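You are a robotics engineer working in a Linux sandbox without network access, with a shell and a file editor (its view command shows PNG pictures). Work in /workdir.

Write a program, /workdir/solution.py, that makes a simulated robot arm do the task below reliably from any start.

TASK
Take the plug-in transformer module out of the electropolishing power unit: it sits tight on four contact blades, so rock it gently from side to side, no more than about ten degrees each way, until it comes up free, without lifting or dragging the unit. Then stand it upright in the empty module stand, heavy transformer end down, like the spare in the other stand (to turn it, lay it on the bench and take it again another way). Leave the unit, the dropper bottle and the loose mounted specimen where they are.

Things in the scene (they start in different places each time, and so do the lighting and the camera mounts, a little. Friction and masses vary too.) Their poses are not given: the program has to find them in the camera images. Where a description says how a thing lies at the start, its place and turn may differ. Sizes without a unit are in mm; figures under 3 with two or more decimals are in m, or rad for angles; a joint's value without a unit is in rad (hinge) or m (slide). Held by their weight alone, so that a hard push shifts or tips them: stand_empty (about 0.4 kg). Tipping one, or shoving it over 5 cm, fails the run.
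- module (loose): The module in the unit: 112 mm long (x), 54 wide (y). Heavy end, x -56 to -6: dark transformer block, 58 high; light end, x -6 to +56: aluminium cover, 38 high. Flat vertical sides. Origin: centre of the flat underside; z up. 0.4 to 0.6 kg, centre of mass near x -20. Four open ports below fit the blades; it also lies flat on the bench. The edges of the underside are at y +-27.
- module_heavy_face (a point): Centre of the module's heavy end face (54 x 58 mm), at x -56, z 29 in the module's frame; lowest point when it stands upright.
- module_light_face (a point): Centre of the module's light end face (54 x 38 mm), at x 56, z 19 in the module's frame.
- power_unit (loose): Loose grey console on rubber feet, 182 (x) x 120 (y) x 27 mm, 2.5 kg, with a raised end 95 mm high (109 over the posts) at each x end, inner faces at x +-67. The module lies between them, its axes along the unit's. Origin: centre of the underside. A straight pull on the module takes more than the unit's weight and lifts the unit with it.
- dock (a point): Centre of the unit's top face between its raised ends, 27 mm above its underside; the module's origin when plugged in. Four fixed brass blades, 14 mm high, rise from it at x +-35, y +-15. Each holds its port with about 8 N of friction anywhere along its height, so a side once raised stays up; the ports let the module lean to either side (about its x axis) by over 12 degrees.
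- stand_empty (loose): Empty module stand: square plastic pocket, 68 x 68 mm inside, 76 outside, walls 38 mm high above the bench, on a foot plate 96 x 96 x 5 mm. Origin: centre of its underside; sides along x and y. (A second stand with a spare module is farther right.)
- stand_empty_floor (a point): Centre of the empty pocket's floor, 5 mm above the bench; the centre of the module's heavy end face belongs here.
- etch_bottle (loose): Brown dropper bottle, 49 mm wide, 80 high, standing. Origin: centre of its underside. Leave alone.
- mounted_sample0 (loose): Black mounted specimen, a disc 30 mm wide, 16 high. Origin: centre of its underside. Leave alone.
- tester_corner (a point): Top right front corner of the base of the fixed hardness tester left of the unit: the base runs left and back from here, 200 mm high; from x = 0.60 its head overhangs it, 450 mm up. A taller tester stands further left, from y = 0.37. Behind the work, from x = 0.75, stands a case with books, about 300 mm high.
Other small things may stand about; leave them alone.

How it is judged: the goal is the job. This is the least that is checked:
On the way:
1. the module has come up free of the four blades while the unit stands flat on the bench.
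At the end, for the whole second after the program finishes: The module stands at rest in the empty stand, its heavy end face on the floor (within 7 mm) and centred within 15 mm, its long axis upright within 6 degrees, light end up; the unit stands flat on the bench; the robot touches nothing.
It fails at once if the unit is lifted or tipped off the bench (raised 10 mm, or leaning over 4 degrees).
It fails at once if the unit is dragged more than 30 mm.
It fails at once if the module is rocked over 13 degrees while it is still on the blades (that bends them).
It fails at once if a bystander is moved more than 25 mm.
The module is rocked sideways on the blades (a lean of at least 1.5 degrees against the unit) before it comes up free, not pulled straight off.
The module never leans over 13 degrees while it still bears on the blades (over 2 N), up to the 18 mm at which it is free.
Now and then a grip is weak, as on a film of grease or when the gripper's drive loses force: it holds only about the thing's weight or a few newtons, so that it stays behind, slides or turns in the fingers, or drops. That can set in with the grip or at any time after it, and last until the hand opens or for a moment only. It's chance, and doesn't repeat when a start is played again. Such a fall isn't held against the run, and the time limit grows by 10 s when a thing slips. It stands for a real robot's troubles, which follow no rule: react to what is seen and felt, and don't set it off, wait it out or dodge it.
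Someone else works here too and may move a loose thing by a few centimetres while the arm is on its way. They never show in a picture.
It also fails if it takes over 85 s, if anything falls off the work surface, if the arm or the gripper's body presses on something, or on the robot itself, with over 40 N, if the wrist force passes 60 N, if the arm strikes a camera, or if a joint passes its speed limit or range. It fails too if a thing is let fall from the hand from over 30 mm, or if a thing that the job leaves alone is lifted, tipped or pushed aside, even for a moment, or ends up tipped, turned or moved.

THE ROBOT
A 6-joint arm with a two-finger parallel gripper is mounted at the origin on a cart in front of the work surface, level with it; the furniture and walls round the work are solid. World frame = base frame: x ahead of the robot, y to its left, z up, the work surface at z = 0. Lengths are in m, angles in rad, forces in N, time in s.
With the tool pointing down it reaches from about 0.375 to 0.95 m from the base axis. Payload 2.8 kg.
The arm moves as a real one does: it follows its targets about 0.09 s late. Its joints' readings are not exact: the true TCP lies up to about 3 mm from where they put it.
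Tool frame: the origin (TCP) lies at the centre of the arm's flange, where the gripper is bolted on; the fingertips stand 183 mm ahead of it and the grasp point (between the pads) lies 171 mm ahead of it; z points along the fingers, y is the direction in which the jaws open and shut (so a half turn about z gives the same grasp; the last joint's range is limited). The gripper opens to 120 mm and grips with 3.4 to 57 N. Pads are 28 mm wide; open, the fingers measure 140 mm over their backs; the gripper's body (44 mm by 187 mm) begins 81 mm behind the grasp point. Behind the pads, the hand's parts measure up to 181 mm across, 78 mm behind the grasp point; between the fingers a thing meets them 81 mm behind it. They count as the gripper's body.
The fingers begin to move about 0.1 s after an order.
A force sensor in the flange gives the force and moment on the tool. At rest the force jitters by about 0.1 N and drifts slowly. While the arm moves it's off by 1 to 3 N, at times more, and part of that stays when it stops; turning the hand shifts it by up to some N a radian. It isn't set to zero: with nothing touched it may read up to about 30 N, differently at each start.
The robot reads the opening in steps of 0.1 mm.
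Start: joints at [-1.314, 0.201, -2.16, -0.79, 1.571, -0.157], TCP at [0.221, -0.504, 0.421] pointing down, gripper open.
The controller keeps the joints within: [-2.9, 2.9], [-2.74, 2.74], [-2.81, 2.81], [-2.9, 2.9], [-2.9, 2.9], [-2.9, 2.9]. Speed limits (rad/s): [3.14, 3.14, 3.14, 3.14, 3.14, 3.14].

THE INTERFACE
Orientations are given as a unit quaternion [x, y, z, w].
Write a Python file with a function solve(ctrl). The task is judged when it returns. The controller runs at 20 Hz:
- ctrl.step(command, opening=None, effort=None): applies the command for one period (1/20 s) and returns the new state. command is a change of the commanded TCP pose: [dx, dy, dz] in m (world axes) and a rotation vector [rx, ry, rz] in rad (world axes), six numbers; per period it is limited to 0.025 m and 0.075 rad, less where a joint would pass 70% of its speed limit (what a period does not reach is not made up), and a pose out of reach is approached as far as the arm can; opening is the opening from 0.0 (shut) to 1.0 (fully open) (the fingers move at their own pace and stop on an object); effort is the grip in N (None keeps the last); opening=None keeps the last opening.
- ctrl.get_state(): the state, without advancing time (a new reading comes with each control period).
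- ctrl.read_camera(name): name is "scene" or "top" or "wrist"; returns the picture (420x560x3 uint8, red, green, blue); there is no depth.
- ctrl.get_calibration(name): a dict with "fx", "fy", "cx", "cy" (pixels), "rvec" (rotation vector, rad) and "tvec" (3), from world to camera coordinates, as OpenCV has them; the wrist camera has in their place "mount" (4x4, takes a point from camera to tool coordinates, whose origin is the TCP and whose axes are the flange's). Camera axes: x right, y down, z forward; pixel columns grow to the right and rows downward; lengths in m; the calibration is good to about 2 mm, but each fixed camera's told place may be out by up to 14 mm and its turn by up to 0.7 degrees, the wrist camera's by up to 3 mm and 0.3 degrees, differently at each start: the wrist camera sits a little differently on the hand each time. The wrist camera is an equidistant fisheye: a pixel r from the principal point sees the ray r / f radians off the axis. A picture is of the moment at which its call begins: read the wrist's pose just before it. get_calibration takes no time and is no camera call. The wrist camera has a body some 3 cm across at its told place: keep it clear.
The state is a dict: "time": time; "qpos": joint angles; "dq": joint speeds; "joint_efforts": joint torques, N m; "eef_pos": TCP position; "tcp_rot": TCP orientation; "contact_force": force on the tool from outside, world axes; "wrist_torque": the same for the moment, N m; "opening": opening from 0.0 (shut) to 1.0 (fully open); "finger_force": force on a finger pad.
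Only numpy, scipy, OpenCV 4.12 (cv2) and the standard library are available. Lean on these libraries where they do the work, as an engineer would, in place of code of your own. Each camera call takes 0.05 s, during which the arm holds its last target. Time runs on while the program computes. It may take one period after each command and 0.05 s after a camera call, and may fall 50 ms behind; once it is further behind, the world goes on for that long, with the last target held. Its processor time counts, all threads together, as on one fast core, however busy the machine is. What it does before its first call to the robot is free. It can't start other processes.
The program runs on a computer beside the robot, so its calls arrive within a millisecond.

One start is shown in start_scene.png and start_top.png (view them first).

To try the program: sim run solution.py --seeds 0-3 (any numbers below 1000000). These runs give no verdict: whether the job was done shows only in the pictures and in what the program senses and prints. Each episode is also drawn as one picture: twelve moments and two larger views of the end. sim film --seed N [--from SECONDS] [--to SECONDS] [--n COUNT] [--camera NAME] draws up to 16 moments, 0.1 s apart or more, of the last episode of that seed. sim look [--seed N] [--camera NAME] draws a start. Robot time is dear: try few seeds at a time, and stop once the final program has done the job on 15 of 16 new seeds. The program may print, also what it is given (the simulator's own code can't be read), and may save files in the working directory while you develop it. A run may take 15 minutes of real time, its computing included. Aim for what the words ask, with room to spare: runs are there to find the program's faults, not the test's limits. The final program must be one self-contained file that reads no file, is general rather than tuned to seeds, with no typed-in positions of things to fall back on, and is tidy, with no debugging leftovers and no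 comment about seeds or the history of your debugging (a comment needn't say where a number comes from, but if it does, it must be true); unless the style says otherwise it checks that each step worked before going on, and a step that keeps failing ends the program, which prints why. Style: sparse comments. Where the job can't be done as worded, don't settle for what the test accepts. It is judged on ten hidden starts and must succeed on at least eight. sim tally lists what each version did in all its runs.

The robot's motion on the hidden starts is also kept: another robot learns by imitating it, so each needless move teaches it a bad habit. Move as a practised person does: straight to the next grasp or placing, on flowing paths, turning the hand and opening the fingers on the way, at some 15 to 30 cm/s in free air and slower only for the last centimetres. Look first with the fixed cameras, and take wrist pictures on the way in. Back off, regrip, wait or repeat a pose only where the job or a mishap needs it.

View /workdir/start_scene.png

View /workdir/start_top.png

```bash
cd /workdir; ls -la; sim --help; sim run --help; sim look --help; sim film --help; python3 -c "import sys,numpy,scipy,cv2;print(sys.version,numpy.__version__,scipy.__version__,cv2.__version__)"; nproc
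```

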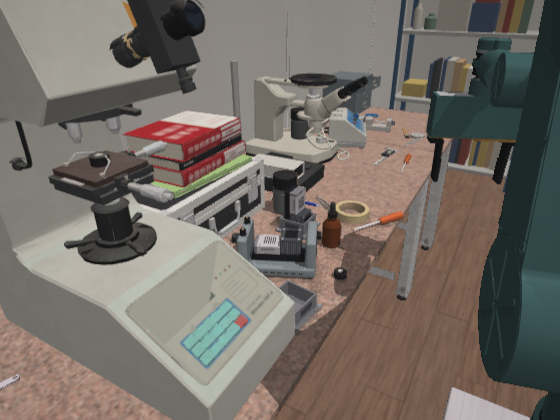

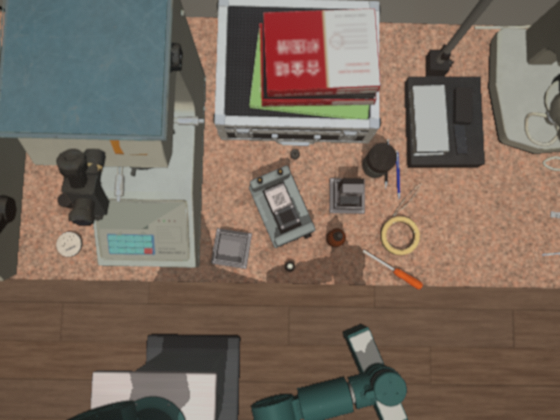

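```text
total 612
drwxr-xr-x  3 agent agent   4096 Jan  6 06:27 .
drwxr-xr-x 23 root  root    4096 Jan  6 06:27 ..
drwxr-xr-x  2 agent agent   4096 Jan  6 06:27 pics
-rw-r--r--  1 agent agent 313491 Jan  1  1970 start_scene.png
-rw-r--r--  1 agent agent 296230 Jan  1  1970 start_top.png
usage: sim [-h] {run,look,film,tally} ...

positional arguments:
  {run,look,film,tally}

options:
  -h, --help            show this help message and exit
usage: sim run [-h] [--seeds SEEDS] [--film] program

positional arguments:
  program

options:
  -h, --help     show this help message and exit
  --seeds SEEDS
  --film
usage: sim look [-h] [--seed SEED] [--camera CAMERA]

options:
  -h, --help       show this help message and exit
  --seed SEED
  --camera CAMERA
usage: sim film [-h] [--seed SEED] [--from START] [--to STOP] [--n N]
                [--camera CAMERA]

options:
  -h, --help       show this help message and exit
  --seed SEED
  --from START
  --to STOP
  --n N
  --camera CAMERA
3.13.15 (main, Aug  5 2026, 12:25:43) [GCC 15.3.0] 2.3.5 1.16.1 4.12.0
4
```

```bash
cd /workdir; for s in 0 1 2 3 4 5; do sim look --seed $s --camera top; done; sim look --seed 0 --camera wrist; sim look --seed 0; ls pics; sim tally
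```

```text
picture: /workdir/pics/look_1.png
picture: /workdir/pics/look_2.png
picture: /workdir/pics/look_3.png
picture: /workdir/pics/look_4.png
picture: /workdir/pics/look_5.png
picture: /workdir/pics/look_6.png
picture: /workdir/pics/look_7.png
picture: /workdir/pics/look_8.png
look_1.png
look_2.png
look_3.png
look_4.png
look_5.png
look_6.png
look_7.png
look_8.png
no runs yet
```

```bash
cd /workdir; for s in 6 7 8 9 10 11; do sim look --seed $s --camera top; done; python3 -c "
import cv2,numpy as np
ims=[cv2.imread(f'pics/look_{i}.png') for i in [1,2,3,4,5,6,9,10,11,12,13,14]]
print(ims[0].shape)
c=[cv2.resize(i[110:310,160:440],None,fx=2,fy=2,interpolation=cv2.INTER_CUBIC) for i in ims]
cv2.imwrite('m.png',np.vstack([np.hstack(c[i:i+3]) for i in (0,3,6,9)]))"
```

View /workdir/m.png

View /workdir/pics/look_7.png

```text
picture: /workdir/pics/look_9.png
picture: /workdir/pics/look_10.png
picture: /workdir/pics/look_11.png
picture: /workdir/pics/look_12.png
picture: /workdir/pics/look_13.png
picture: /workdir/pics/look_14.png
(420, 560, 3)
```

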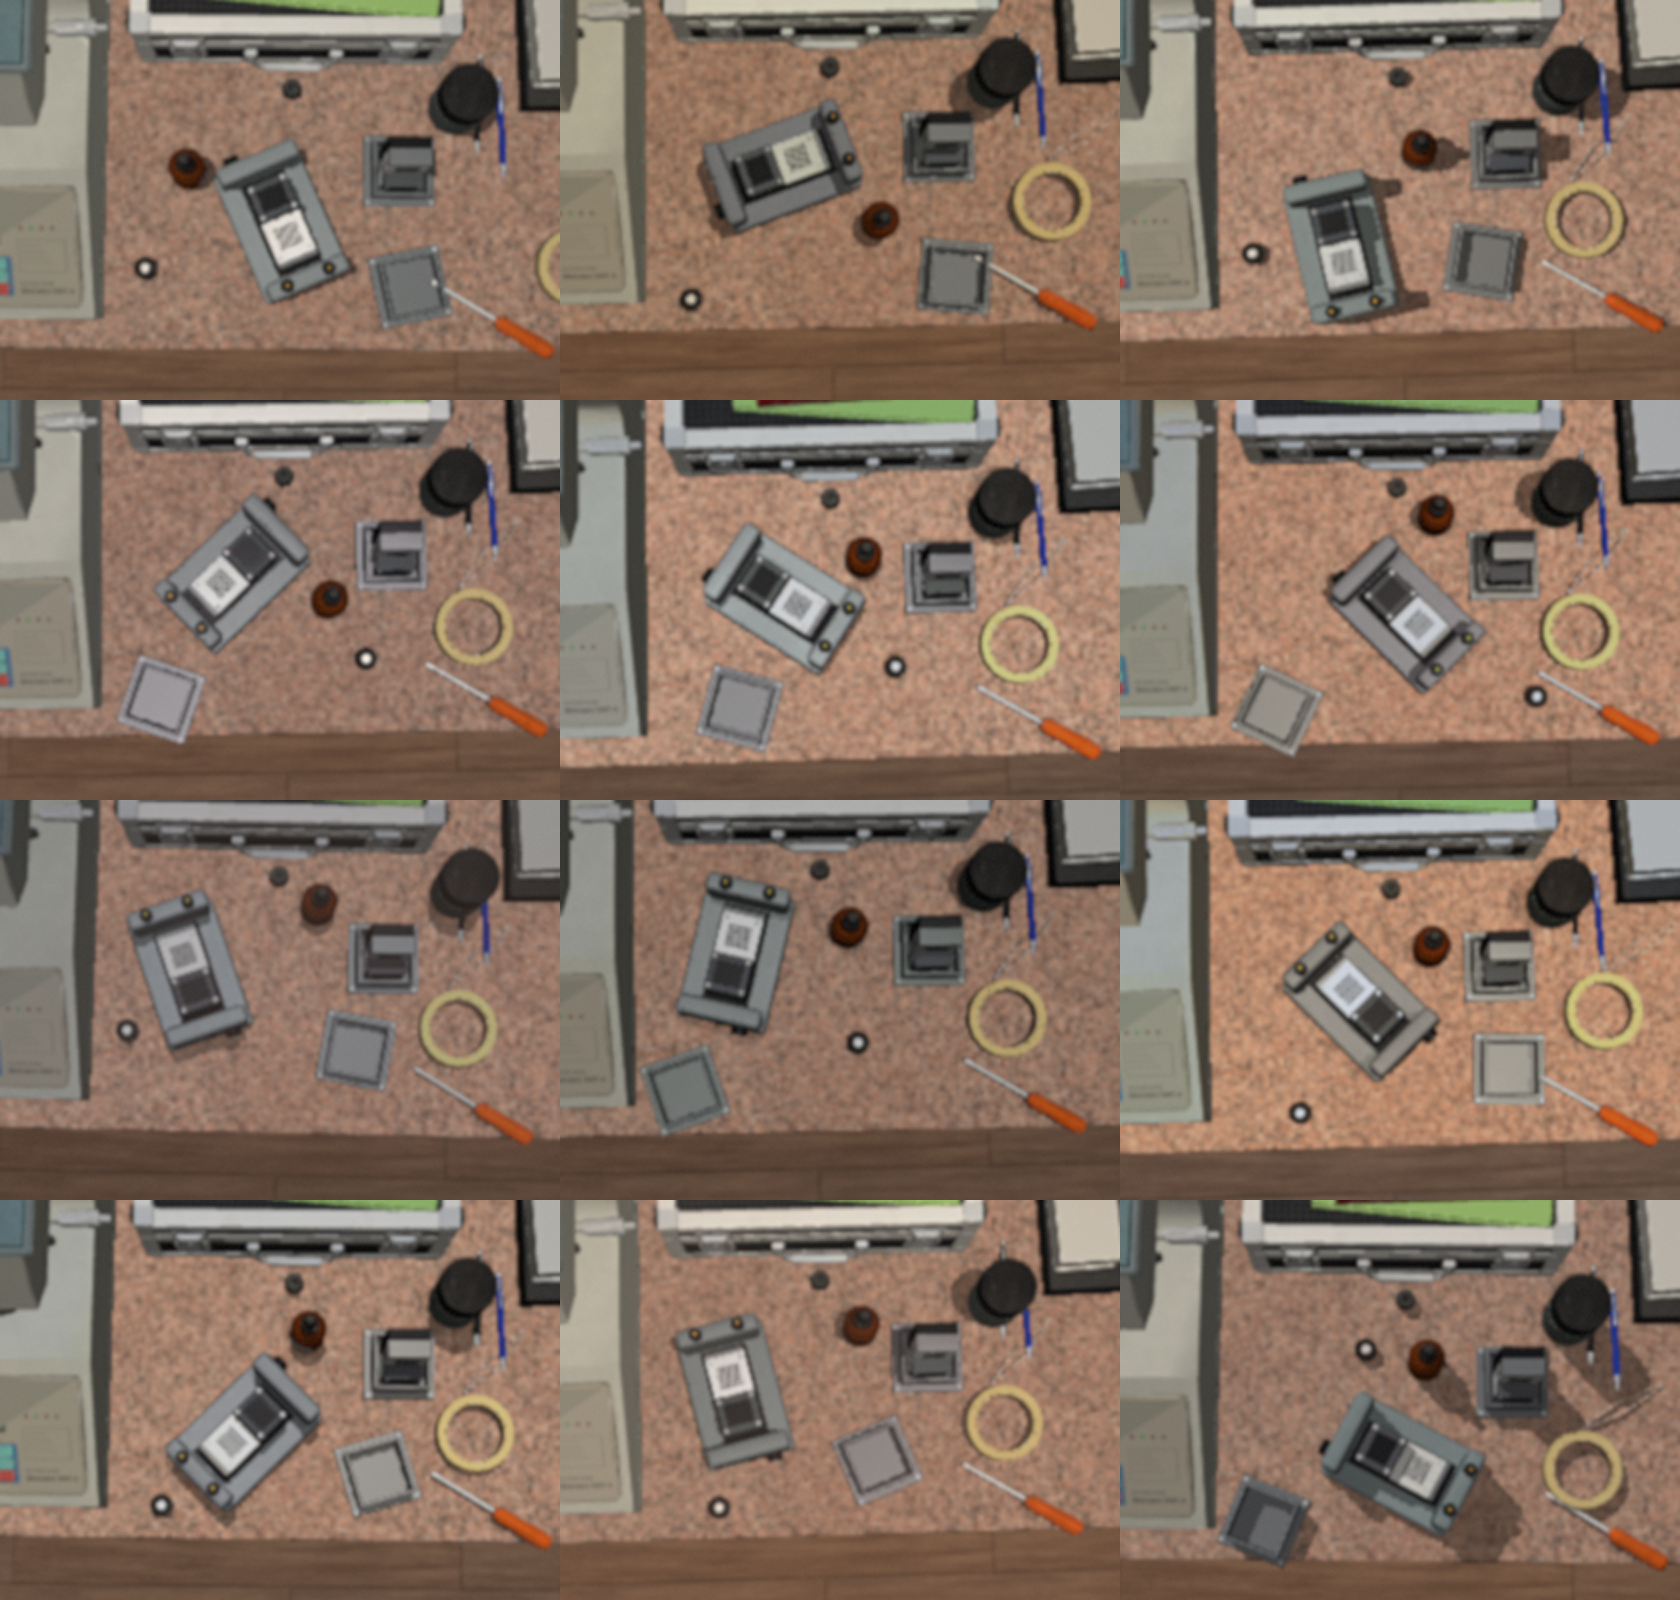

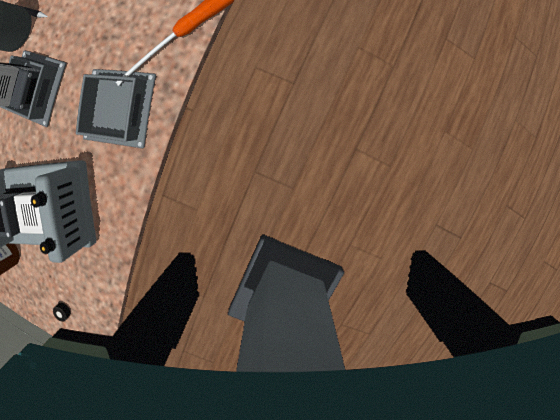

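```bash
cd /workdir; mkdir -p dev data; cat > dev/probe0.py <<'E'
import numpy as np, pickle, time, os
from scipy.spatial.transform import Rotation as R
def solve(ctrl):
    s=ctrl.get_state(); print(s)
    cal={n:ctrl.get_calibration(n) for n in('scene','top','wrist')}; print(cal)
    print(R.from_quat(s['tcp_rot']).as_matrix())
    D=dict(cal=cal,s=s,im={n:ctrl.read_camera(n) for n in cal})
    pickle.dump(D,open('data/p0.pkl','wb'))
E
sim run dev/probe0.py --seeds 0
```

```text
seed 0: ran (1.45 s)
  peaks (forces smoothed over 0.04 s; joint_speed as a share of its limit): {'wrist_N': 1.07, 'joint_speed': 0.01}
  printed:
    {'time': 0.0, 'qpos': array([-1.3144095 ,  0.2057294 , -2.16712428, -0.78549733,  1.57078004,
           -0.15741042]), 'dq': array([-8.55562165e-05,  1.41009734e-02, -2.50009610e-02,  1.53203395e-02,
           -3.84083439e-03,  2.62598547e-04]), 'joint_efforts': array([-7.30037013e-02, -2.32939034e+01,  1.51585378e+01, -3.80219606e+00,
            1.09308126e-02,  3.04548138e-03]), 'eef_pos': array([ 0.22064918, -0.50163289,  0.41444677]), 'tcp_rot': array([ 0.83725533, -0.54674944, -0.00614271, -0.00555196]), 'contact_force': array([  7.47396258,  13.87063452, -23.2017789 ]), 'wrist_torque': array([ 0.42747485, -0.03528449,  0.11812316]), 'finger_force': 0.0, 'opening': 0.9997335109926715}
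    {'scene': {'fx': 406.9772715108142, 'fy': 406.9772715108142, 'cx': 287.386281397571, 'cy': 205.01235184677054, 'rvec': array([ 0.54828566, -2.43535193,  1.45639695]), 'tvec': array([0.33430085, 0.36436661, 0.50000921])}, 'top': {'fx': 539.7643802553827, 'fy': 539.7643802553827, 'cx': 286.7123720375554, 'cy': 209.84392001503377, 'rvec': array([ 2.16525916, -2.1716879 ,  0.11456772]), 'tvec': array([-0.30385715,  0.58862326,  1.39281082])}, 'wrist': {'fx': 325.19226210127806, 'fy': 325.19226210127806, 'cx': 279.6332288647142, 'cy': 218.57637583998908, 'mount': array([[ 3.39402238e-04, -9.62010635e-01, -2.73011765e-01,
             7.68254190e-02],
           [ 9.99999894e-01,  2.41777299e-04,  3.91228086e-04,
            -1.38761786e-02],
           [-3.10357532e-04, -2.73011869e-01,  9.62010615e-01,
             2.00197613e-02],
           [ 0.00000000e+00,  0.00000000e+00,  0.00000000e+00,
             1.00000000e+00]])}}
    [[ 0.40205463 -0.91560598 -0.00421498]
     [-0.91546956 -0.40206845  0.01601386]
     [-0.01635709 -0.00257976 -0.99986289]]
1 run
```

```bash
cd /workdir; cat > dev/ortho.py <<'E'
import pickle,cv2,numpy as np
D=pickle.load(open('data/p0.pkl','rb'));c=D['cal']['top']
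K=np.array([[c['fx'],0,c['cx']],[0,c['fy'],c['cy']],[0,0,1]])
for n in('top','scene'):
  cc=D['cal'][n];print(-cv2.Rodrigues(cc['rvec'])[0].T@cc['tvec'])
xs=np.arange(0.95,0.25,-.001);ys=np.arange(0.45,-0.75,-.001)
X,Y=np.meshgrid(xs,ys,indexing='ij');P=np.stack([X,Y,0*X],-1).reshape(-1,3)
uv=cv2.projectPoints(P,c['rvec'],c['tvec'],K,None)[0].reshape(*X.shape,2).astype('f')
o=cv2.remap(D['im']['top'][...,::-1],uv[...,0],uv[...,1],cv2.INTER_CUBIC)
for x in np.arange(.3,.95,.1): r=int((.95-x)*1000);cv2.line(o,(0,r),(1200,r),(0,255,0),1);cv2.putText(o,f'{x:.1f}',(0,r),0,.5,(0,255,255))
for y in np.arange(-.7,.45,.1): r=int((.45-y)*1000);cv2.line(o,(r,0),(r,700),(0,255,0),1);cv2.putText(o,f'{y:.1f}',(r,690),0,.5,(0,255,255))
cv2.imwrite('m.png',o)
E
python3 dev/ortho.py
```

View /workdir/m.png

```text
[ 0.43957065 -0.30350448  1.44685561]
[0.17011962 0.38507832 0.56329681]
```

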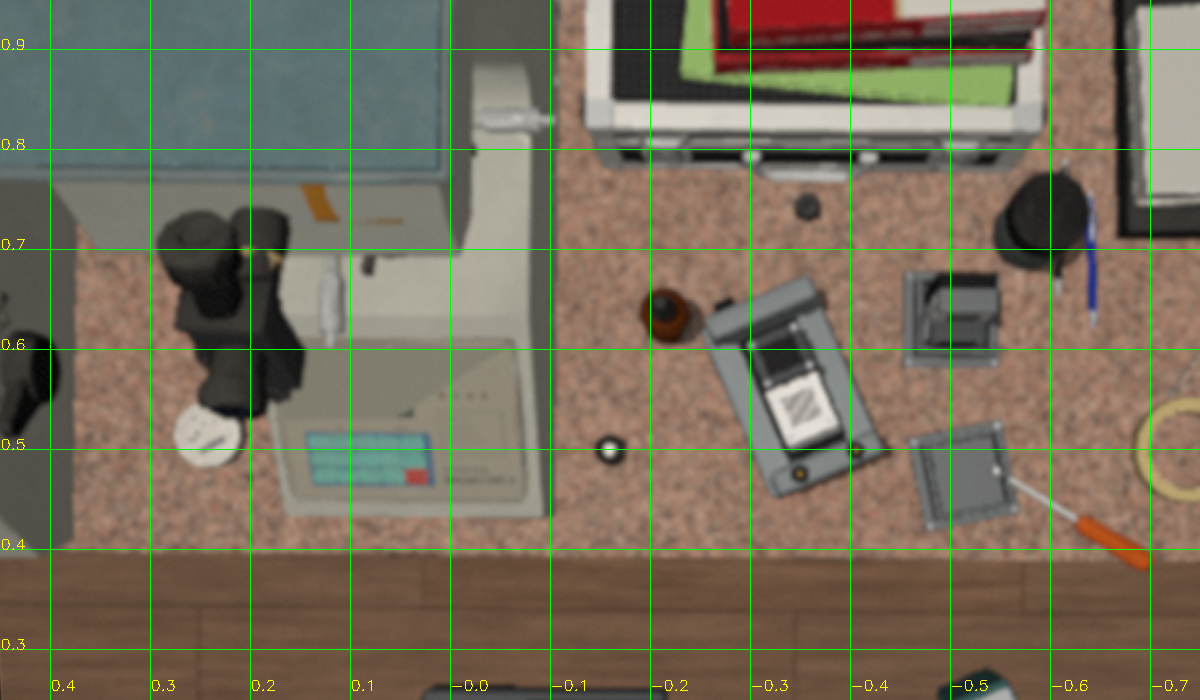

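```bash
cd /workdir; cat > dev/probe1.py <<'E'
import numpy as np, pickle, time, os
from scipy.spatial.transform import Rotation as R
def tool(yaw,pitch=0,roll=0):
    return R.from_euler('z',yaw)*R.from_euler('x',np.pi)*R.from_euler('yx',[pitch,roll])
def solve(ctrl):
    s=ctrl.get_state()
    cal={n:ctrl.get_calibration(n) for n in('scene','top','wrist')}
    D=dict(cal=cal,im={n:ctrl.read_camera(n) for n in cal},log=[],w=[])
    s=ctrl.get_state();D['s']=s
    cur=[s['eef_pos'].copy(),R.from_quat(s['tcp_rot'])]
    def go(g,r,T,op=None,mid=False):
        p=np.array(g)-r.apply([0,0,.171]);p0,r0=cur;rv=(r*r0.inv()).as_rotvec();n=int(T*20)
        for i in range(1,n+1):
            u=i/n;u=u*u*(3-2*u)
            pp=p0+(p-p0)*u;rr=R.from_rotvec(rv*u)*r0
            st=ctrl.step(np.r_[pp-cur[0],(rr*cur[1].inv()).as_rotvec()],op);cur[:]=pp,rr
            D['log'].append((st,pp,rr.as_quat()))
        for i in range(6):
            st=ctrl.step(np.zeros(6));D['log'].append((st,pp,rr.as_quat()))
        D['w'].append((ctrl.get_state(),ctrl.read_camera('wrist')))
        print(np.round(st['qpos'],2),np.round(st['eef_pos']-pp,4),np.round(st['contact_force'],1),np.round(st['wrist_torque'],2))
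    go([.48,-.4,.22],tool(-1.0),1.6)
    go([.55,-.33,.14],tool(0.),1.4)
    go([.55,-.33,.14],tool(0.,.5),1.2,.6)
    go([.48,-.48,.14],tool(-1.,-.6,.2),2,.45)
    go([.48,-.48,.14],tool(-2.2,0,-.2),2,1.)
    k=int(cal['top']['fx']*1000)%10000
    pickle.dump(D,open(f'data/p1_{k}.pkl','wb'));print(k)
E
sim run dev/probe1.py --seeds 0-1; sim run dev/probe1.py --seeds 11; ls data pics
```

```text
seed 0: ran (11.4 s)
  peaks (forces smoothed over 0.04 s; joint_speed as a share of its limit): {'wrist_N': 1.67, 'joint_speed': 0.44}
  printed:
    [-0.83  0.4  -1.97 -0.82  1.57  0.17] [ 0.0004 -0.0019  0.0065] [  6.6  14.  -23.9] [ 0.44 -0.    0.14]
    [-0.68  0.59 -1.97 -1.    1.58 -0.68] [ 0.0004 -0.002   0.0059] [  0.3  10.8 -23.7] [0.16 0.08 0.04]
    [-0.8   0.76 -2.19 -1.75  1.93 -0.73] [ 0.0018 -0.0016  0.0075] [  1.9  11.4 -25.4] [0.08 0.87 0.21]
    [-0.97  0.81 -1.26  0.09  1.75 -0.09] [-0.0001 -0.0012  0.0043] [  6.5  14.  -20. ] [-0.54 -0.24 -0.1 ]
    [-0.9   0.66 -1.67 -0.57  1.5   1.31] [ 0.0001 -0.0028  0.0062] [ 11.5   9.4 -23.9] [ 0.34 -0.55  0.05]
    9764
seed 1: ran (11.4 s)
  peaks (forces smoothed over 0.04 s; joint_speed as a share of its limit): {'wrist_N': 1.67, 'joint_speed': 0.44}
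  printed:
    [-0.83  0.4  -1.97 -0.82  1.57  0.17] [ 0.0004 -0.0019  0.0065] [  2.  -12.8  -5. ] [ 0.02  0.02 -0.03]
    [-0.68  0.59 -1.97 -1.    1.58 -0.68] [ 0.0004 -0.002   0.0059] [ 3.8 -8.2 -6.3] [ 0.    0.11 -0.11]
    [-0.8   0.76 -2.19 -1.75  1.93 -0.73] [ 0.0018 -0.0016  0.0076] [ 1.8 -8.7 -3.4] [ 0.05  0.48 -0.13]
    [-0.97  0.81 -1.26  0.09  1.75 -0.09] [-0.0002 -0.0012  0.0043] [  3.5 -13.8  -8.5] [-0.58 -0.13 -0.02]
    [-0.9   0.66 -1.67 -0.57  1.5   1.31] [ 0.0001 -0.0028  0.0062] [ -1.6 -14.4  -5.7] [-0.08 -0.23  0.19]
    9764
seed 0 drawn, picture: /workdir/pics/film_3_0.png
seed 1 drawn, picture: /workdir/pics/film_3_1.png
2 run
seed 11: ran (11.4 s)
  peaks (forces smoothed over 0.04 s; joint_speed as a share of its limit): {'wrist_N': 31.63, 'joint_speed': 0.46}
  printed:
    [-0.83  0.4  -1.97 -0.82  1.57  0.17] [ 0.0004 -0.0019  0.0065] [-11.    6.5  -7.7] [ 0.03  0.03 -0.01]
    [-0.68  0.59 -1.97 -1.    1.58 -0.68] [ 0.0004 -0.002   0.0059] [-9.   7.2 -8. ] [-0.08  0.06  0.12]
    [-0.8   0.76 -2.19 -1.75  1.93 -0.73] [ 0.0018 -0.0016  0.0076] [-11.5   7.5  -7.7] [-0.1   0.38  0.08]
    [-0.97  0.81 -1.26  0.09  1.75 -0.09] [-0.0002 -0.0012  0.0043] [-9.9  4.6 -9.5] [-0.4  -0.02 -0.02]
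    [-0.9   0.66 -1.67 -0.57  1.5   1.31] [ 0.0001 -0.0028  0.0062] [-12.5   7.7  -7.6] [-0.03 -0.21 -0.16]
    9764
seed 11 drawn, picture: /workdir/pics/film_4_11.png
1 run
data:
p0.pkl
p1_9764.pkl

pics:
film_3_0.png
film_3_1.png
film_4_11.png
look_1.png
look_10.png
look_11.png
look_12.png
look_13.png
look_14.png
look_2.png
look_3.png
look_4.png
look_5.png
look_6.png
look_7.png
look_8.png
look_9.png
```

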